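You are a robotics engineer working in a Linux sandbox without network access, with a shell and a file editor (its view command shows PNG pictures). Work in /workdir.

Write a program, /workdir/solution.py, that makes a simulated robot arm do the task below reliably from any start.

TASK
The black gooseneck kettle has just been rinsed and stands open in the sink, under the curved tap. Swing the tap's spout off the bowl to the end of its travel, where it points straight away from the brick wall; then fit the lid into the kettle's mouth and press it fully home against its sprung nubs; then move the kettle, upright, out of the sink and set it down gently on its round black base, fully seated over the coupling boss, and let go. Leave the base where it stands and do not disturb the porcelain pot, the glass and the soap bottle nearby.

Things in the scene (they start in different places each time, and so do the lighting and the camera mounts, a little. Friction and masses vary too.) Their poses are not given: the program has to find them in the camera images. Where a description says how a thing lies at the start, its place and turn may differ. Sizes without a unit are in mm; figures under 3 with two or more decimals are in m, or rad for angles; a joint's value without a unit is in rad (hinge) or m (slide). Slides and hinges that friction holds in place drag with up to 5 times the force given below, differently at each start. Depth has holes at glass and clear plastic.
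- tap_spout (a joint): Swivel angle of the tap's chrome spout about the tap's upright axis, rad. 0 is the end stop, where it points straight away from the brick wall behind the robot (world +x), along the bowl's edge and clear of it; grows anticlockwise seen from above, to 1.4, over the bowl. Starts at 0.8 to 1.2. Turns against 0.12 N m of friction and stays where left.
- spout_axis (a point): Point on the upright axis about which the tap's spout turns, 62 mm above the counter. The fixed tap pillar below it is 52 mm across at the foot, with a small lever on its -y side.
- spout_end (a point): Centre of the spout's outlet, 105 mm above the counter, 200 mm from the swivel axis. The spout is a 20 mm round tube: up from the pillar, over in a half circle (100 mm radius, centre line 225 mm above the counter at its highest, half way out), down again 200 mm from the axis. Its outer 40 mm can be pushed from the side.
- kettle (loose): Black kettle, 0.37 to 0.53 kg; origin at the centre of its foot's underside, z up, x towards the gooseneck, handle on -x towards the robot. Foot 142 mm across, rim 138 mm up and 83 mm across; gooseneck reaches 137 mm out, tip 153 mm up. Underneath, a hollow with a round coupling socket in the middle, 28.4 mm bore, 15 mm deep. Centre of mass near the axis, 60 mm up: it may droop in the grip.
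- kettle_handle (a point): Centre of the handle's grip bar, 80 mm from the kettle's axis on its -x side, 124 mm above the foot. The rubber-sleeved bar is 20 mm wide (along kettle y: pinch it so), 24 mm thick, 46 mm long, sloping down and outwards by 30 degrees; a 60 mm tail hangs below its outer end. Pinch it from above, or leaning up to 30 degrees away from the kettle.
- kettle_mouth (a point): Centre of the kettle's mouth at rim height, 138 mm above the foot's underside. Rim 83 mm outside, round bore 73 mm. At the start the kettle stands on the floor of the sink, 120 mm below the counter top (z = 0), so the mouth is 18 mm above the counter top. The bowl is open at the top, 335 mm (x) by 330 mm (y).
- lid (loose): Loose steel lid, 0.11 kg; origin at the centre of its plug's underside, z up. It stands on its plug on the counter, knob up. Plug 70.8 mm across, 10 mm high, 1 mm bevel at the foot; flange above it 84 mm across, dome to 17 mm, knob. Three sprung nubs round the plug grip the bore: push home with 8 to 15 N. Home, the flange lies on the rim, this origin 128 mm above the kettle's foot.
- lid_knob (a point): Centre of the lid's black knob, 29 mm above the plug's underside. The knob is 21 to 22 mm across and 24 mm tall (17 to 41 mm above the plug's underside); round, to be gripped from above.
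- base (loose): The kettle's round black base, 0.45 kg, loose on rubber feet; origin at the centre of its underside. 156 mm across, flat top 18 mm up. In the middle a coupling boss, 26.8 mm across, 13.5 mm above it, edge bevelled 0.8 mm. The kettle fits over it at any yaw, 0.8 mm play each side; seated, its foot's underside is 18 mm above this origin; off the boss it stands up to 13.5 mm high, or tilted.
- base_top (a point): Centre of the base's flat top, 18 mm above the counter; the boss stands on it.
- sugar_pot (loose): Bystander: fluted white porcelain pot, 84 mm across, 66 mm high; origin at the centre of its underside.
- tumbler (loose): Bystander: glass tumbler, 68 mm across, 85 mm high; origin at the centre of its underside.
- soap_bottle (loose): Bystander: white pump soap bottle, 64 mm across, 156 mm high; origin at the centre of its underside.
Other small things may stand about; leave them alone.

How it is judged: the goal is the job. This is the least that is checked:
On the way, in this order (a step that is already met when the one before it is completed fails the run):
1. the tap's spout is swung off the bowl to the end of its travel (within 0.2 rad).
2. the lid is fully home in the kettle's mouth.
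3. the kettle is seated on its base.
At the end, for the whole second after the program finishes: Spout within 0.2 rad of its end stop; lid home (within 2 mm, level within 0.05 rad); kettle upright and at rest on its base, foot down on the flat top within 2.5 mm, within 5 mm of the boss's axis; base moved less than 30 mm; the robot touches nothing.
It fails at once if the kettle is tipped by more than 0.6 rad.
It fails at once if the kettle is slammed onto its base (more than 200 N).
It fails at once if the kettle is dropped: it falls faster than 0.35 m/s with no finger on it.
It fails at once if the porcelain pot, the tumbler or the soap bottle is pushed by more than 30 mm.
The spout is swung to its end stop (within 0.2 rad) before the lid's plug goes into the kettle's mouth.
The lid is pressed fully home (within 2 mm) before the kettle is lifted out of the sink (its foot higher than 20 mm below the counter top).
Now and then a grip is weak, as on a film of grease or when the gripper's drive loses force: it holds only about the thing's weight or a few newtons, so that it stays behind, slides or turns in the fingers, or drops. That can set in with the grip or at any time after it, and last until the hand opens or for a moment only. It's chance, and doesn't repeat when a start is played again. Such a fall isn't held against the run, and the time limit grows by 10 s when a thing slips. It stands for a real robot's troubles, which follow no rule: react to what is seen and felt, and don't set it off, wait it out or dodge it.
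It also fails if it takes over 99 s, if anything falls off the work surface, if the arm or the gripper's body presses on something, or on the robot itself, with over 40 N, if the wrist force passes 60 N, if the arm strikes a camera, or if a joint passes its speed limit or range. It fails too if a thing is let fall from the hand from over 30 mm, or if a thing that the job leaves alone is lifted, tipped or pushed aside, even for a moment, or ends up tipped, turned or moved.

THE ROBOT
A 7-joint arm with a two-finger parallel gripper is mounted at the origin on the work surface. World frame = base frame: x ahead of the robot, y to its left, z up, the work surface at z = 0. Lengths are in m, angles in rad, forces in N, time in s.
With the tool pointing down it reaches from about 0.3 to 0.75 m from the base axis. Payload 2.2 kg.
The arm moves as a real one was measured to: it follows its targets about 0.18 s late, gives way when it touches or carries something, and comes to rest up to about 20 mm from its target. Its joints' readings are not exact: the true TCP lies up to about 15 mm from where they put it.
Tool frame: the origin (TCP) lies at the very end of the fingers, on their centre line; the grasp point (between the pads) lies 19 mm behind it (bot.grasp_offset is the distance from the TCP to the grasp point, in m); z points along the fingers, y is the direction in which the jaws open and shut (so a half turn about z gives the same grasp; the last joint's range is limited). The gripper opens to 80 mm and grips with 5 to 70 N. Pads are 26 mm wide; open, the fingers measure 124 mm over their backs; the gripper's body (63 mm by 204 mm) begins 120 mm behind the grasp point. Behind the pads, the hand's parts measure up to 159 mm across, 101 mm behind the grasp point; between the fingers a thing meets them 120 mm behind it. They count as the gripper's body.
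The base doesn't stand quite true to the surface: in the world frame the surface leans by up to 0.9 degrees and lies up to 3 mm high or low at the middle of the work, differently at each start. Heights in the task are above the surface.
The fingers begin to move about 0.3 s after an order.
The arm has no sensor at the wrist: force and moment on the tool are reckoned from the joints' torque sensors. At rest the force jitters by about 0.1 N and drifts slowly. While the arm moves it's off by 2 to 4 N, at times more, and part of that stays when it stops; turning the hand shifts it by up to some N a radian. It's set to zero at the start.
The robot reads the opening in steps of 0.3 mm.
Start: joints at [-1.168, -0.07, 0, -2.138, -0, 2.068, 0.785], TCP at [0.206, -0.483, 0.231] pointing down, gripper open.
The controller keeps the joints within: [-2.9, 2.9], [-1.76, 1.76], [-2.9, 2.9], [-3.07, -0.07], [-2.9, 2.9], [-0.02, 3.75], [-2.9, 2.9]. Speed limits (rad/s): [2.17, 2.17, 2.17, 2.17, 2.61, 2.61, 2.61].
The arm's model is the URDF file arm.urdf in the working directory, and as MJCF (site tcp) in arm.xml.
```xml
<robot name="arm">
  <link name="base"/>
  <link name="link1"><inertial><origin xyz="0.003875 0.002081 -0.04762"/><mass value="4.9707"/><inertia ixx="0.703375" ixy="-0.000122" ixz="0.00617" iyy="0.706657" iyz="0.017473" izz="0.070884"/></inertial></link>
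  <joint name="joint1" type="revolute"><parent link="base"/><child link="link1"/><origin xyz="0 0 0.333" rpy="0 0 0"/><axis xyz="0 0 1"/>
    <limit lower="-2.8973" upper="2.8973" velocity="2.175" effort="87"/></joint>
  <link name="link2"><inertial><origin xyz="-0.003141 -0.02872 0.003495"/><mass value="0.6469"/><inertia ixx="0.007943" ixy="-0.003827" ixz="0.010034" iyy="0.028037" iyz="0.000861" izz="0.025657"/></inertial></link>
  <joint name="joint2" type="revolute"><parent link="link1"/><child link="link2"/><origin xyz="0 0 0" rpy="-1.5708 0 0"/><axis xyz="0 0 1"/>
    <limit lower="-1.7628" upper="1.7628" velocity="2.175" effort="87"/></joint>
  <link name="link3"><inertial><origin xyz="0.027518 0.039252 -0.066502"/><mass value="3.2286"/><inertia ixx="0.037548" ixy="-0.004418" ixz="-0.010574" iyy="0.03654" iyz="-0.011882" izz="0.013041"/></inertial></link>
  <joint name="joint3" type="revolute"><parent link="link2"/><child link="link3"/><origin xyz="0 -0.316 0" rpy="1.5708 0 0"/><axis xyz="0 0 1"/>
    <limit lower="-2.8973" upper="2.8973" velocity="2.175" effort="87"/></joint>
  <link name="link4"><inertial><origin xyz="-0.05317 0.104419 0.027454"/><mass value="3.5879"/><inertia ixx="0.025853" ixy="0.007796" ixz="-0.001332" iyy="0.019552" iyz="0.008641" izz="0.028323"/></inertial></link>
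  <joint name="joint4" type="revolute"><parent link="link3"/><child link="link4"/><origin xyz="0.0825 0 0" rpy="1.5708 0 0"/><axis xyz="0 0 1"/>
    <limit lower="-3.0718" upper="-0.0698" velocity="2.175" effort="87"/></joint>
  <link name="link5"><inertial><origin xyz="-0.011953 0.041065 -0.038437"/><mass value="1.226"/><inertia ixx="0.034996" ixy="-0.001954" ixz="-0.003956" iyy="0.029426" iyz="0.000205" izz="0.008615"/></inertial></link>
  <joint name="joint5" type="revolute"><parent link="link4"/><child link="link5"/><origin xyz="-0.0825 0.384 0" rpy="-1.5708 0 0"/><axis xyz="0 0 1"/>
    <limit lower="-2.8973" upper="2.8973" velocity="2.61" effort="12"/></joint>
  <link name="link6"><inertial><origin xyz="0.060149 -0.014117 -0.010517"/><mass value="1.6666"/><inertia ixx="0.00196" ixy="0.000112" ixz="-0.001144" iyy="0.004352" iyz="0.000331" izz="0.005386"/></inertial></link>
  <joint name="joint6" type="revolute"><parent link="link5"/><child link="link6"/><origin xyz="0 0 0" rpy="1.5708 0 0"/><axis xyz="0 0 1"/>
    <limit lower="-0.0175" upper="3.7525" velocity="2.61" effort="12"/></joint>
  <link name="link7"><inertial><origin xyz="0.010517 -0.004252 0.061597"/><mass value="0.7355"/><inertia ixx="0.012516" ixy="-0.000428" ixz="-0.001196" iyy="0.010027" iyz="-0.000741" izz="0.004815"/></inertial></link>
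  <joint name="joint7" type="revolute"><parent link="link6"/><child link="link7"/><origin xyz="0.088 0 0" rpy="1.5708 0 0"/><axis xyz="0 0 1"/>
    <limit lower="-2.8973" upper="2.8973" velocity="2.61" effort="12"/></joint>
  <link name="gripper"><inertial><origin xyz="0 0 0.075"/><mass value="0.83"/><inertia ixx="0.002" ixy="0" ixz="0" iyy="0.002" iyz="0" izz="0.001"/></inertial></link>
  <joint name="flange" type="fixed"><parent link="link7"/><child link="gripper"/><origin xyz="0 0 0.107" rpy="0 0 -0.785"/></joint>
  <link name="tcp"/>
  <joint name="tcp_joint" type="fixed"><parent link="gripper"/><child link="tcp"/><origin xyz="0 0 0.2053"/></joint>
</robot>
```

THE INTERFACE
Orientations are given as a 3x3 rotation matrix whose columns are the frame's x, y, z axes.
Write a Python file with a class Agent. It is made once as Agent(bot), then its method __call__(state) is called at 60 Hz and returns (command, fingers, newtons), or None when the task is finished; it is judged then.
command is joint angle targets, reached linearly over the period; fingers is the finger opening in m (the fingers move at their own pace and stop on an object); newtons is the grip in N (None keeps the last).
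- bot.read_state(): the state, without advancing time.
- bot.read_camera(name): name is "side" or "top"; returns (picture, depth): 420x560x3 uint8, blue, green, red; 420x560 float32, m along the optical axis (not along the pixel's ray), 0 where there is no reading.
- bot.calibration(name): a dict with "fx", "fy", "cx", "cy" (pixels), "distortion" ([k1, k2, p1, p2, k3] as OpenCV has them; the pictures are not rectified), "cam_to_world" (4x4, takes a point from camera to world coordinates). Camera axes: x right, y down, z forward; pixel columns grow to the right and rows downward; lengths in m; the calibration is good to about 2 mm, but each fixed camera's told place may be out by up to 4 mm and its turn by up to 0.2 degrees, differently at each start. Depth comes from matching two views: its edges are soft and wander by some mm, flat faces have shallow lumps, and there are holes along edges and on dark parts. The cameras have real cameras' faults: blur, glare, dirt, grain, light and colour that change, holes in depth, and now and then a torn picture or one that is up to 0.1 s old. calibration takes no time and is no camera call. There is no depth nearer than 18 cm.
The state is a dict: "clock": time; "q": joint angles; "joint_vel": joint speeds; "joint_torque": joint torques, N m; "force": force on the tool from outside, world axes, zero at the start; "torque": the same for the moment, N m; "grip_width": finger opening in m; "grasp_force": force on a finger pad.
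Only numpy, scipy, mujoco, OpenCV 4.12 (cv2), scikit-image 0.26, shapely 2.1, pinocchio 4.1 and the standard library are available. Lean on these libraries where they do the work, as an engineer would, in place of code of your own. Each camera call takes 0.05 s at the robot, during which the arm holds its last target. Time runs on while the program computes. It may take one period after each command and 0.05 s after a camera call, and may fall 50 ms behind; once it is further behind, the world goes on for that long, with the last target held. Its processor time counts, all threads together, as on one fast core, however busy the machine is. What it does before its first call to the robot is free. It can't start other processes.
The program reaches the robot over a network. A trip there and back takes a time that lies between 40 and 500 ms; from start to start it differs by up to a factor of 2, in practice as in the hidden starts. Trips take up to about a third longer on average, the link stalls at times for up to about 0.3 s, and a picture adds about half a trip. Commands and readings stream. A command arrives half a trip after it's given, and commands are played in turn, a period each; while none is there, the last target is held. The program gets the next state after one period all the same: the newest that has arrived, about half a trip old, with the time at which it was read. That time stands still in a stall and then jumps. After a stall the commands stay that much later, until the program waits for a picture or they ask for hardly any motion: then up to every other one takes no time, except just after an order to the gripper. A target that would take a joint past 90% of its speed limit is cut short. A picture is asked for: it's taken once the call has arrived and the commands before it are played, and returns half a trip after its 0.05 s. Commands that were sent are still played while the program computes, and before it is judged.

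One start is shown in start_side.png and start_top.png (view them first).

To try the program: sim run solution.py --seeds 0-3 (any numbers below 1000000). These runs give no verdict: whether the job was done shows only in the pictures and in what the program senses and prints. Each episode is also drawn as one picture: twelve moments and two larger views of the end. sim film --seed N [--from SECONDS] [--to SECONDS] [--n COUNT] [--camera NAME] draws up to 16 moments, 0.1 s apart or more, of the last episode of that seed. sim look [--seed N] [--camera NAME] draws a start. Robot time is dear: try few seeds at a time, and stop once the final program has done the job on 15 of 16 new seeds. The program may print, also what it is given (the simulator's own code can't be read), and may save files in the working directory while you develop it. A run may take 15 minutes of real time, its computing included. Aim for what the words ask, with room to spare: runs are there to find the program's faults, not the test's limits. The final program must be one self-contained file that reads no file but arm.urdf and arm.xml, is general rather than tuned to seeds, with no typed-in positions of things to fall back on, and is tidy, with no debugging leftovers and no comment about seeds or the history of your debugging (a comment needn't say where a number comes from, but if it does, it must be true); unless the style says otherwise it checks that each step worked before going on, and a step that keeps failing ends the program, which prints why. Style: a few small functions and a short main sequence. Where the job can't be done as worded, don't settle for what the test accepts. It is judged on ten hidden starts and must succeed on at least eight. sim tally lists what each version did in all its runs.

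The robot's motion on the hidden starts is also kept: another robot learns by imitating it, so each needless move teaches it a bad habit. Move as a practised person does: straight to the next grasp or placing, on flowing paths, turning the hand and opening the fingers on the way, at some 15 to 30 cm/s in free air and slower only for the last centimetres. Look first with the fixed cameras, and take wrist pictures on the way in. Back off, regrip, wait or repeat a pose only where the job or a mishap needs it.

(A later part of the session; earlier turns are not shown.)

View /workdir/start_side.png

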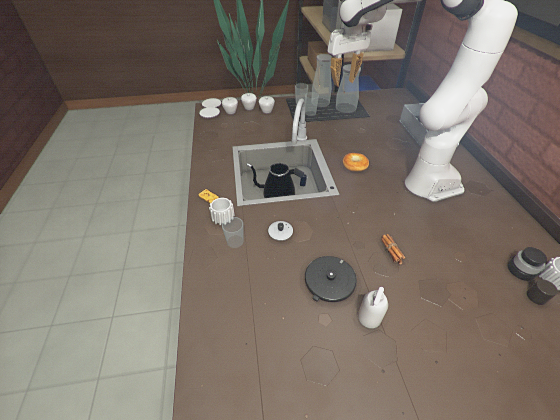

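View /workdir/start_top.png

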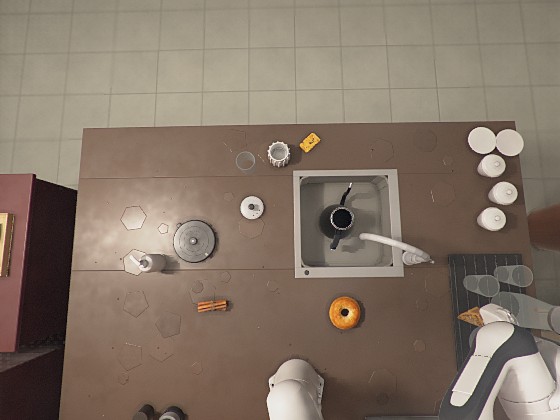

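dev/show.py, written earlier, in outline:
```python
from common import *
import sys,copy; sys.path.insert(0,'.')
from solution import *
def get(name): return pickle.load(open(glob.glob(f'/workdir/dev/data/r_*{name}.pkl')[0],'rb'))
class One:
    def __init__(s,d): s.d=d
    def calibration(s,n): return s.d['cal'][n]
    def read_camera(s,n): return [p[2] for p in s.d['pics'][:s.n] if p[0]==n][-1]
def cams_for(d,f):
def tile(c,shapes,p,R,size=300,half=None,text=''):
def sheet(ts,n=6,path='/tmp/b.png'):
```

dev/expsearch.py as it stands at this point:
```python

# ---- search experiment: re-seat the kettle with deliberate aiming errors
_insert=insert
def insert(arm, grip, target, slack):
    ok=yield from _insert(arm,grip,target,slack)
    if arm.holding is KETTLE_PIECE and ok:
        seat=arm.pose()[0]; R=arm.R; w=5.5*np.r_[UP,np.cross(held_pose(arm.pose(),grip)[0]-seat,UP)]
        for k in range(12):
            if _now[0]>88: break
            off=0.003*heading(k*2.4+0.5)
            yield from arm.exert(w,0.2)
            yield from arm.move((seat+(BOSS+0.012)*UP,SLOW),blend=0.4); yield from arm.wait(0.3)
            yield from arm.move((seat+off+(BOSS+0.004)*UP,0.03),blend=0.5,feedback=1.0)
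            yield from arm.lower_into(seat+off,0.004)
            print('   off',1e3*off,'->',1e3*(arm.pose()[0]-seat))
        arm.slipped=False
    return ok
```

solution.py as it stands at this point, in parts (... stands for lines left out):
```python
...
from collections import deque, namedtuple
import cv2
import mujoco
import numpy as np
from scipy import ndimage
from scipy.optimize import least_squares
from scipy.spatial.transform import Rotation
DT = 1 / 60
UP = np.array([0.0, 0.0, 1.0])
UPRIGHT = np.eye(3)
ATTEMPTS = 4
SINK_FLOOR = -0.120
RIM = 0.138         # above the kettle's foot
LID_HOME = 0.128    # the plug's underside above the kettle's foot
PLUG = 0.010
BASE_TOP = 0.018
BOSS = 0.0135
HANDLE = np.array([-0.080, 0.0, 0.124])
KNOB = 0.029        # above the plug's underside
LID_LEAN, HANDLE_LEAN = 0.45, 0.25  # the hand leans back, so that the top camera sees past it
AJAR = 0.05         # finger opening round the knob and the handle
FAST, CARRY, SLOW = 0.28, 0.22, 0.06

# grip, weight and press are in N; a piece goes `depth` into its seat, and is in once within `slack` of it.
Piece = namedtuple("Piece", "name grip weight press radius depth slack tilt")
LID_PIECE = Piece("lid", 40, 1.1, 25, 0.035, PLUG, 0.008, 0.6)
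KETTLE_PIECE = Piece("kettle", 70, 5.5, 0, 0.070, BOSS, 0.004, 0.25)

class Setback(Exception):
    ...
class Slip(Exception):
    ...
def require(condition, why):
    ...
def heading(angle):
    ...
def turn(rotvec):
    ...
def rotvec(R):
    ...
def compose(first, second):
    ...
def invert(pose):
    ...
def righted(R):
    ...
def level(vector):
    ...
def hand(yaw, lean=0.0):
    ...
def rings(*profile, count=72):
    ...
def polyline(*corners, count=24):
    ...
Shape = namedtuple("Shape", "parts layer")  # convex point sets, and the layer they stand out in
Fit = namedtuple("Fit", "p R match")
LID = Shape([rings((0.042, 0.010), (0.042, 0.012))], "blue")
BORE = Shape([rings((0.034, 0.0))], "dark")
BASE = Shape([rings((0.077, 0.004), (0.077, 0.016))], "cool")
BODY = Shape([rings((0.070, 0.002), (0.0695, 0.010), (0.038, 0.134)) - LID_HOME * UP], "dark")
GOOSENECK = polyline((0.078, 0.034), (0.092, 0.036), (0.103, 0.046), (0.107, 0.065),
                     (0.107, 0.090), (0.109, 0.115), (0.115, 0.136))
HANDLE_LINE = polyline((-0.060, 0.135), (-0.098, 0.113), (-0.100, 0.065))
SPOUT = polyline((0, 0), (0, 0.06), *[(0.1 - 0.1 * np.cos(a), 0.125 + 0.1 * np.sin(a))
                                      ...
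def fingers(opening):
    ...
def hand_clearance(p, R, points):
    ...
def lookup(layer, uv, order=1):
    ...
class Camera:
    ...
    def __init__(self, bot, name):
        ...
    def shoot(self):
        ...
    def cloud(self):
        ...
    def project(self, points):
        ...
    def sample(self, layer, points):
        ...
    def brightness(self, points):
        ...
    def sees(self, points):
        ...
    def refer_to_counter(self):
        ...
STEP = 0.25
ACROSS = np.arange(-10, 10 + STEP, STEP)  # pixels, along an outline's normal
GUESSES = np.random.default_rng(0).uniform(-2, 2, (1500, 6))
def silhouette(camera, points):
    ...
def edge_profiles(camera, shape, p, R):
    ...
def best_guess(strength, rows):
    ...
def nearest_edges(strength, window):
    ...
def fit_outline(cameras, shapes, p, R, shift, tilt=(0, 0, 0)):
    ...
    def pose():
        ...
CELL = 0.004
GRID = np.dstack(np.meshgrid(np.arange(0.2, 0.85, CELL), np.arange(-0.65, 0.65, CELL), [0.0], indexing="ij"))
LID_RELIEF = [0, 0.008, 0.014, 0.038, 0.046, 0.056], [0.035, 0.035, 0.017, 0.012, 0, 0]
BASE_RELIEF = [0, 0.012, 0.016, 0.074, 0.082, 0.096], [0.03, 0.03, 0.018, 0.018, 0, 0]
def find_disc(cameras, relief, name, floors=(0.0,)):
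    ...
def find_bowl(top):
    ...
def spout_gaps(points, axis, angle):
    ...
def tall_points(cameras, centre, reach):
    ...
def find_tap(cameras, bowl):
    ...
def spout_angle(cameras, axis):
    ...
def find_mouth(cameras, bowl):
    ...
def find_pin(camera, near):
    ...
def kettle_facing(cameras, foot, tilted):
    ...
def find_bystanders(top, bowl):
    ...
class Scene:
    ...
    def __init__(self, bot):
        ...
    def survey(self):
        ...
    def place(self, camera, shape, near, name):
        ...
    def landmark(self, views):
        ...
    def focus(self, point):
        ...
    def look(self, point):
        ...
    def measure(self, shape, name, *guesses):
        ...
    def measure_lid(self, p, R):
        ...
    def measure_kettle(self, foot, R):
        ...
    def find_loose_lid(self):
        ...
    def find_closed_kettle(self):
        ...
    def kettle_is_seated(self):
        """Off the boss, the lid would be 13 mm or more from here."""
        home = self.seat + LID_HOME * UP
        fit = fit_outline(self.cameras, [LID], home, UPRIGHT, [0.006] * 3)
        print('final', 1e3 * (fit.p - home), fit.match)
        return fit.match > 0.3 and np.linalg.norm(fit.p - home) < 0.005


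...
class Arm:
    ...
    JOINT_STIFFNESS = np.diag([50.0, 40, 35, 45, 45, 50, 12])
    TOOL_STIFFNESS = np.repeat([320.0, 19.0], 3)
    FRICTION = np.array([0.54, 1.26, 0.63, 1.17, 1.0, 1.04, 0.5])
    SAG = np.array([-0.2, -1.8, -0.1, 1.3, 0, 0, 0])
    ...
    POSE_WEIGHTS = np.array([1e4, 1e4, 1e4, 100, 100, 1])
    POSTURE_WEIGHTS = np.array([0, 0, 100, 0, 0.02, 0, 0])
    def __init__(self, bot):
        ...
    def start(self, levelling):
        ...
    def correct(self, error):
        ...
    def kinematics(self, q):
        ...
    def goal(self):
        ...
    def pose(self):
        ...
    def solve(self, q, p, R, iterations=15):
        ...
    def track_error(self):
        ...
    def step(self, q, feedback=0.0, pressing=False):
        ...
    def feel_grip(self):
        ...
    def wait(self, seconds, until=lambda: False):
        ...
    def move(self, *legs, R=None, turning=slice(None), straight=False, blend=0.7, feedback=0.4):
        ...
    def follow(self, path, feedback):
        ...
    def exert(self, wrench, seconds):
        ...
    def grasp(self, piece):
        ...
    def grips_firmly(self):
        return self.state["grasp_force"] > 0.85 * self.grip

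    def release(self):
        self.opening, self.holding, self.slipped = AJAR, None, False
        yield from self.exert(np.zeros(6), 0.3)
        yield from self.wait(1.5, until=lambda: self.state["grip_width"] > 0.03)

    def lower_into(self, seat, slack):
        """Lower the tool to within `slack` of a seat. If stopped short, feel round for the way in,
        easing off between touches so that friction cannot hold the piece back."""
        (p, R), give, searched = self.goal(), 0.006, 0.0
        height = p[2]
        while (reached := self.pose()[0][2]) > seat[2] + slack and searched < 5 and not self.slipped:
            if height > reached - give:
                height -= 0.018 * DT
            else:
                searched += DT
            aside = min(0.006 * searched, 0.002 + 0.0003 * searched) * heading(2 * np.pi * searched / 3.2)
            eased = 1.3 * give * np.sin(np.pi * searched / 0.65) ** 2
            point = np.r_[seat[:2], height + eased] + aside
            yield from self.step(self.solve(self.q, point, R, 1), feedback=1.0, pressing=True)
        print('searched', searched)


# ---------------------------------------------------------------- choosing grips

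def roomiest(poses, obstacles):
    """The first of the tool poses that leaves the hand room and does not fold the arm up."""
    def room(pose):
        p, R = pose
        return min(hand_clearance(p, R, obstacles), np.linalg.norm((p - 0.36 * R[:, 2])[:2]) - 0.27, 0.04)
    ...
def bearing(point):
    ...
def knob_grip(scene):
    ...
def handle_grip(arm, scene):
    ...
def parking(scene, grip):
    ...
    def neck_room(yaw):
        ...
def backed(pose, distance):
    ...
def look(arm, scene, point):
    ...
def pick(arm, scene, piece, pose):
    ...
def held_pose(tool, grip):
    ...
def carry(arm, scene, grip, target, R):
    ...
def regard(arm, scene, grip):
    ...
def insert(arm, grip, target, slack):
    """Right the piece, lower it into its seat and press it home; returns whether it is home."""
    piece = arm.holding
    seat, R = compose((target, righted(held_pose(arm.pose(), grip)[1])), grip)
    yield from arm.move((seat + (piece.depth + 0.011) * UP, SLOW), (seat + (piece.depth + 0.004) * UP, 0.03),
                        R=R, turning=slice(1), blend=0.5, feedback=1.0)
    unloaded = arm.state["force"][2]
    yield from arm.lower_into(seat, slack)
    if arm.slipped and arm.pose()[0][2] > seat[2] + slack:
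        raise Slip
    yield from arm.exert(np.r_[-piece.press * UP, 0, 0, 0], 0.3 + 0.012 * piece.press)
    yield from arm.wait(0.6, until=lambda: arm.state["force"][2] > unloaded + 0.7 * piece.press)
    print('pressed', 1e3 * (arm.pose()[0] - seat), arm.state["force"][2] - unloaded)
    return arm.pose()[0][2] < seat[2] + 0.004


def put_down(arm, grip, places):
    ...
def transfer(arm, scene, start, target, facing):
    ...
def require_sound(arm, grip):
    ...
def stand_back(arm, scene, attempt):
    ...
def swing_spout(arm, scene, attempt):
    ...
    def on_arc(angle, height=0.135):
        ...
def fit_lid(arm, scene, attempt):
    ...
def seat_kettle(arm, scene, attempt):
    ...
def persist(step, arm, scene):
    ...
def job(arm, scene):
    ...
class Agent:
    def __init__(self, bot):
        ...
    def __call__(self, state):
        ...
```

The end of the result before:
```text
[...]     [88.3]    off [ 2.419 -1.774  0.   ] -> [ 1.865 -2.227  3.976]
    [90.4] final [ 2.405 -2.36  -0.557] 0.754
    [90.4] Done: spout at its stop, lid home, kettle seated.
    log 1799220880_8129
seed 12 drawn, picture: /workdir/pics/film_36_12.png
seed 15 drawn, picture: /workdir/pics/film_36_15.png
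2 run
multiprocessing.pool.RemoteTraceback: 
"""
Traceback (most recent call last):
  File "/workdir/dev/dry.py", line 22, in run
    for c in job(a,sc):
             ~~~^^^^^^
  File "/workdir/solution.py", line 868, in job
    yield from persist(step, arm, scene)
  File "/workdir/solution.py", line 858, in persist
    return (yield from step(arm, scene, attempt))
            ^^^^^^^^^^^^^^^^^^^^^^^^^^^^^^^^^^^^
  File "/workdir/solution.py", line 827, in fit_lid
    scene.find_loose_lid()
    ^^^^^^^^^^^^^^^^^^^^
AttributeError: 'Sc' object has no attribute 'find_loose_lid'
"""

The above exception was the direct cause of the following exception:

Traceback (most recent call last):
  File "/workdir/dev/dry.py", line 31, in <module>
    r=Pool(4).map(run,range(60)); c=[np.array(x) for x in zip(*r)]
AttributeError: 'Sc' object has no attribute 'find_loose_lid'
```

```bash
cd /workdir; python dev/show.py 8129 13 53 >/dev/null; cat > dev/acc.py <<'E'
from show import *
for f in sorted(glob.glob('dev/data/r_*'))[int(sys.argv[1]):]:
    d=pickle.load(open(f,'rb')); t,P,G,RR,F,M,W=traces(d); o=[]
    v=np.diff(G[:,2],prepend=0)*60; sink=(abs(v+.017)<.0016)&(np.linalg.norm(np.diff(G[:,:2],axis=0,prepend=0*G[:1,:2]),axis=1)<2e-6)
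    lab,n=ndimage.label(sink)
    for sl in ndimage.find_objects(lab):
        i=sl[0].start
        if sl[0].stop-i<15 or abs(v[i-2])>.008 or len(o)>2: continue
        j=i+np.argmax(P[i:i+60,2]<G[i,2]-.0035); tip=np.cross(RR[j],[.06,.02,-.105])*(G[i,2]>.1)
        o.append(f"{t[i]:.0f}s {np.round(1e3*(P[j]+tip-G[i])[:2],1)}")
    print(f[-9:-4],*o,[l.split()[-1] for l in d['lines'] if 'searched' in l][:3])
E
python dev/acc.py 2
```

View /tmp/a.png

```text
12948 14s [0.9 0.7] 27s [ 0.2 -0.3] ['0.0', '0.0']
12945 15s [-0.1  0.7] 27s [ 0.3 -0.1] ['0.0', '0.0']
12947 15s [0.7 0.9] 28s [-0.4  0.9] ['0.0', '0.0']
12944 15s [0.6 0.6] 28s [ 2.1 -0.4] ['0.0', '0.233']
18919 16s [0.1 1.4] 31s [-0.1  1.1] ['1.767', '0.0']
18922 15s [ 0.9 -0. ] 28s [-0.1 -0.6] ['0.0', '0.0']
18921 16s [0.3 0.3] 30s [0.4 0.6] ['0.0', '0.0']
18920 24s [0.5 1.1] 37s [-1.  -0.8] ['0.0', '0.05']
22964 15s [0.4 0.4] 28s [0.1 0.6] ['0.0', '0.0']
22961 16s [-0.2 -0.3] 29s [-0.3  0. ] ['0.0', '0.0']
22969 16s [-0.4  0.1] 30s [0.4 0.1] ['0.0', '0.067']
26493 16s [0.4 0.4] 29s [-0.  -0.4] ['0.0', '0.0']
26733 16s [0.8 1.4] 29s [-1.  -0.1] ['0.167', '0.0']
24312 26s [ 0.2 -1.3] 39s [-0.3 -0.1] 46s [-0.   0.1] ['0.167', '4.517', '4.517']
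30149 16s [0.3 0.5] 30s [0.3 1.1] ['0.0', '0.0']
28420 15s [ 0.6 -0. ] 34s [-8.1 -1.7] 42s [-5.3 -2. ] ['0.0', '4.517', '4.517']
_8129 15s [-0.6 -0.1] 30s [ 1.5 -0.8] 37s [ 1.2 -1.9] ['3.35', '3.333', '2.0']
_8128 17s [-0.3 -1.5] 29s [-0.1  0.9] 32s [ 0.8 -0.9] ['0.0', '0.0', '2.083']
```

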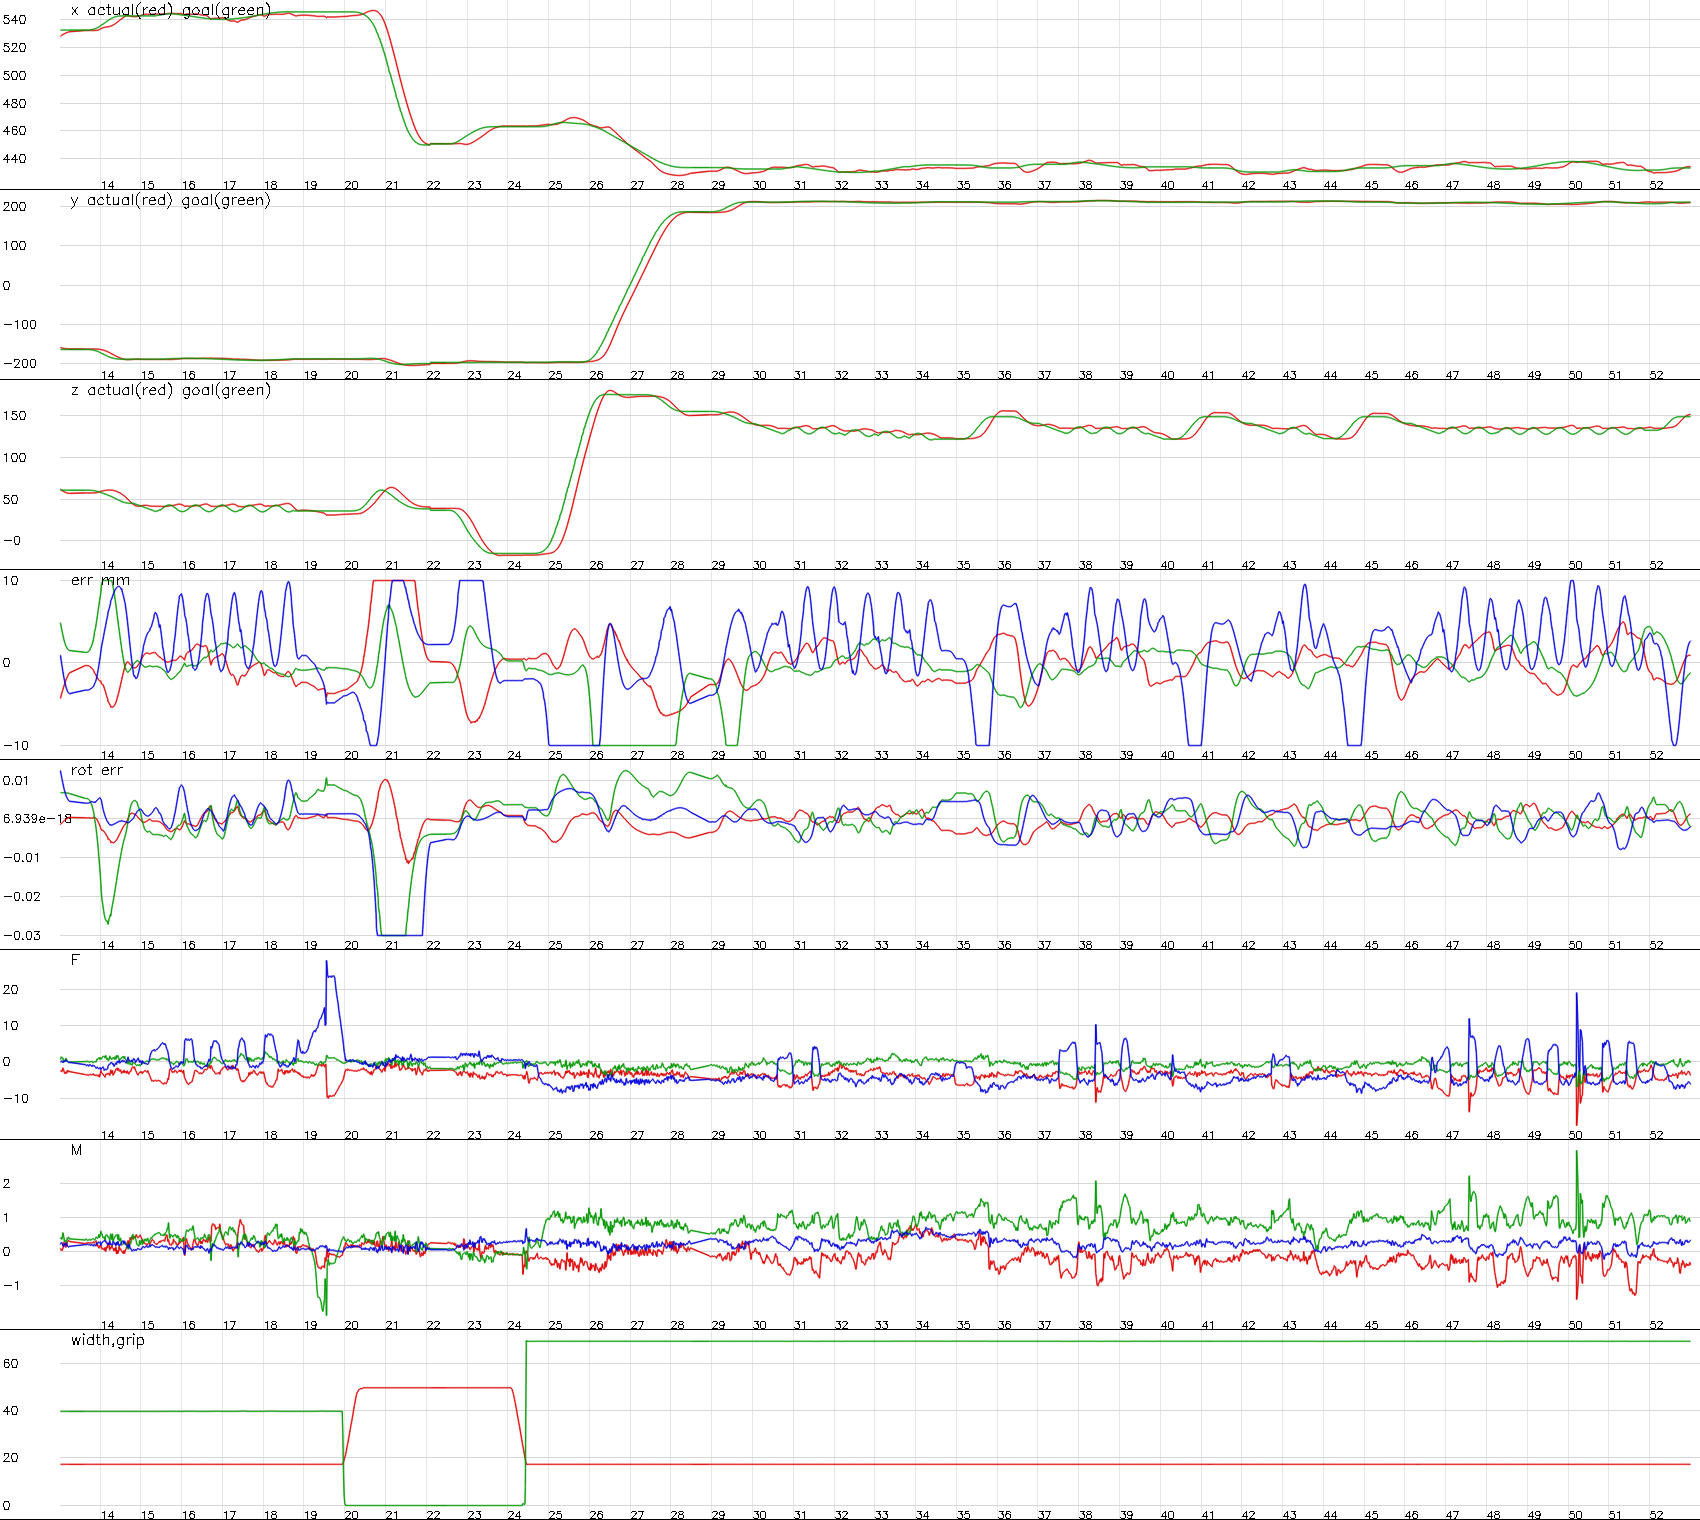

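```bash
cd /workdir; python - <<'E'
s=open('solution.py').read()
def between(s,a,b,new):
    i=s.index(a); j=s.index(b,i); return s[:i]+new+s[j:]
s=between(s,"    def lower_into","# ---------------------------------------------------------------- choosing grips",'''    def press_at(self, point):
        yield from self.step(self.solve(self.q, point, self.R, 1), feedback=1.0, pressing=True)

    def sink(self, floor):
        """Go slowly straight down; returns whether the tool got below `floor` before it was stopped."""
        point = self.goal()[0]
        while floor < self.pose()[0][2] < point[2] + GIVE:
            point = point - 0.018 * DT * UP
            yield from self.press_at(point)
        return self.pose()[0][2] <= floor

    def feel_round(self):
        """Circle on what stopped the tool, easing off by turns so that friction cannot hold it back;
        returns whether it dropped in."""
        centre, rest = self.goal()[0], self.pose()[0][2]
        for t in np.arange(0, 5, DT):
            if self.slipped or self.pose()[0][2] < rest - 0.0025:
                print('searched', t)
                return not self.slipped
            aside = min(0.008 * t, 0.0021 + 0.0004 * t) * heading(2 * np.pi * t / 2.3)
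            yield from self.press_at(centre + aside + 0.85 * GIVE * np.sin(np.pi * t / 0.5) ** 2 * UP)
        print('searched 5')
        return False


''')
s=s.replace("FAST, CARRY, SLOW","GIVE = 0.006        # the arm touches lightly when its goal is this far into a thing\nFAST, CARRY, SLOW",1)
s=between(s,"    yield from arm.lower_into(seat, slack)","    yield from arm.exert(np.r_[-piece",'''    if not (yield from arm.sink(seat[2] + slack)) and (yield from arm.feel_round()):
        yield from arm.sink(seat[2] + slack)
    if arm.slipped and arm.pose()[0][2] > seat[2] + slack:
        raise Slip
''')
s=s.replace('''        """Off the boss, the lid would be 13 mm or more from here."""''','''        """Off the boss, the lid would be 13 mm or more aside or too high."""''')
s=s.replace("np.linalg.norm(fit.p - home) < 0.005","(abs(fit.p - home) < [0.008, 0.008, 0.004]).all()")
open('solution.py','w').write(s)
t=open('dev/expsearch.py').read()
t=t.replace("range(12)","range(9)").replace("0.003*heading","0.0024*heading").replace("            yield from arm.lower_into(seat+off,0.004)\n","""            if not (yield from arm.sink(seat[2]+.004)) and (yield from arm.feel_round()): yield from arm.sink(seat[2]+.004)
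            now=arm.pose()[0]
""").replace("1e3*(arm.pose()[0]-seat))","1e3*(now-seat))")
open('dev/expsearch.py','w').write(t)
t=open('dev/dry.py').read()
t=t.replace("class Sc:","_i=S.insert\ndef ins(*a):\n    yield from _i(*a)\n    return True\nS.insert=ins\nclass Sc:")
open('dev/dry.py','w').write(t)
E
python dev/dry.py "[0]"; cat solution.py dev/wrap.py dev/expsearch.py > dev/exp2.py; sim run dev/exp2.py --seeds 12,15 | grep -v -e disc -e drawn
```

```text
0 
vmax [0.67 0.7  0.   0.99 0.99 0.97 1.2 ] vmean [0.61 0.59 0.   0.76 0.54 0.62 0.95] 
travel [3.57 4.1  0.   3.96 1.96 3.45 4.58] 21.61989201289327 
min [-1.17 -0.7  -0.   -2.98 -0.45  1.92 -0.71] max [ 0.92  0.78  0.   -1.14  0.94  3.44  1.78] T 26.84333333333333 tap clear [0.0397 0.0397 0.0432 0.0454]
seed 12: ran (77.32 s, 0.57 s of it while the program computed)
  peaks (forces smoothed over 0.04 s; joint_speed as a share of its limit): {'wrist_N': 28.38, 'joint_speed': 0.48}
  printed:
    [8.8] spout 0.02
    [14.8] held err [-0.724  2.258  0.822] [-0.003 -0.001 -0.   ]
    [17.5] pressed [-0.455 -1.318  1.673] 24.269
    [20.0] lid home [0.031 0.689 1.747] [-0.001  0.006  1.   ]
    [26.5] held err [-3.072  2.14  -1.619] [0.019 0.02  0.   ]
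    [29.3] pressed [0.305 0.574 0.258] 3.916
    [32.3]    off [2.106 1.151 0.   ] -> [1.415 1.411 3.72 ]
    [35.7] searched 0.7
    [36.3]    off [-2.33   0.574  0.   ] -> [-1.568  3.234  3.94 ]
    [44.0] searched 5
    [44.0]    off [ 1.33  -1.997  0.   ] -> [ 3.479 -2.865 16.041]
    [46.8]    off [0.368 2.372 0.   ] -> [-0.214  2.857  3.847]
    [52.7] searched 3.2
    [53.1]    off [-1.873 -1.5    0.   ] -> [-2.257  2.178  9.247]
    [60.8] searched 5
    [60.8]    off [ 2.395 -0.159  0.   ] -> [ 4.566 -1.631 15.643]
    [63.7] searched 0.233
    [64.3]    off [-1.658  1.735  0.   ] -> [-1.079  2.842  3.646]
    [70.4] searched 3.383
    [70.6]    off [ 0.051 -2.399  0.   ] -> [-1.022  1.748 11.384]
    [73.5]    off [1.583 1.804 0.   ] -> [0.99  1.567 3.99 ]
    [75.5] final [0.557 0.928 0.475] 0.742
    [75.5] Done: spout at its stop, lid home, kettle seated.
    log 1799221324_11352
seed 15: ran (72.62 s, 0.48 s of it while the program computed)
  peaks (forces smoothed over 0.04 s; joint_speed as a share of its limit): {'wrist_N': 12.23, 'joint_speed': 0.47}
  printed:
    [8.2] spout 0.0
    [13.1] held err [-0.462  0.78  -0.609] [ 0.001 -0.004  0.   ]
    [17.4] searched 2.2
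    [18.6] pressed [-0.905 -0.003  3.263] 12.915
    [21.2] lid home [-0.455  0.695  3.999] [ 0.013 -0.008  1.   ]
    [27.6] held err [-2.53   1.539  0.706] [ 0.01   0.018 -0.   ]
    [30.8] searched 1.167
    [31.8] pressed [-1.903  0.628  2.648] 0.013
    [34.8]    off [2.106 1.151 0.   ] -> [1.198 2.013 3.889]
    [38.2] searched 0.75
    [38.6]    off [-2.33   0.574  0.   ] -> [-0.563  2.182  9.794]
    [41.6]    off [ 1.33  -1.997  0.   ] -> [ 1.257 -0.301  3.945]
    [44.6]    off [0.368 2.372 0.   ] -> [0.55  2.499 3.778]
    [49.6] searched 2.233
    [50.0]    off [-1.873 -1.5    0.   ] -> [-0.427 -1.374  9.919]
    [54.3] searched 1.683
    [54.9]    off [ 2.395 -0.159  0.   ] -> [ 0.174 -1.707  3.694]
    [59.9] searched 2.217
    [60.5]    off [-1.658  1.735  0.   ] -> [-0.318  0.003  3.516]
    [63.5]    off [ 0.051 -2.399  0.   ] -> [-0.207 -1.329  3.748]
    [68.3] searched 2.15
    [68.8]    off [1.583 1.804 0.   ] -> [1.531 0.674 3.602]
    [70.8] final [-0.91  -0.626  2.941] 0.672
    [70.8] Done: spout at its stop, lid home, kettle seated.
    log 1799221254_11354
2 run
```

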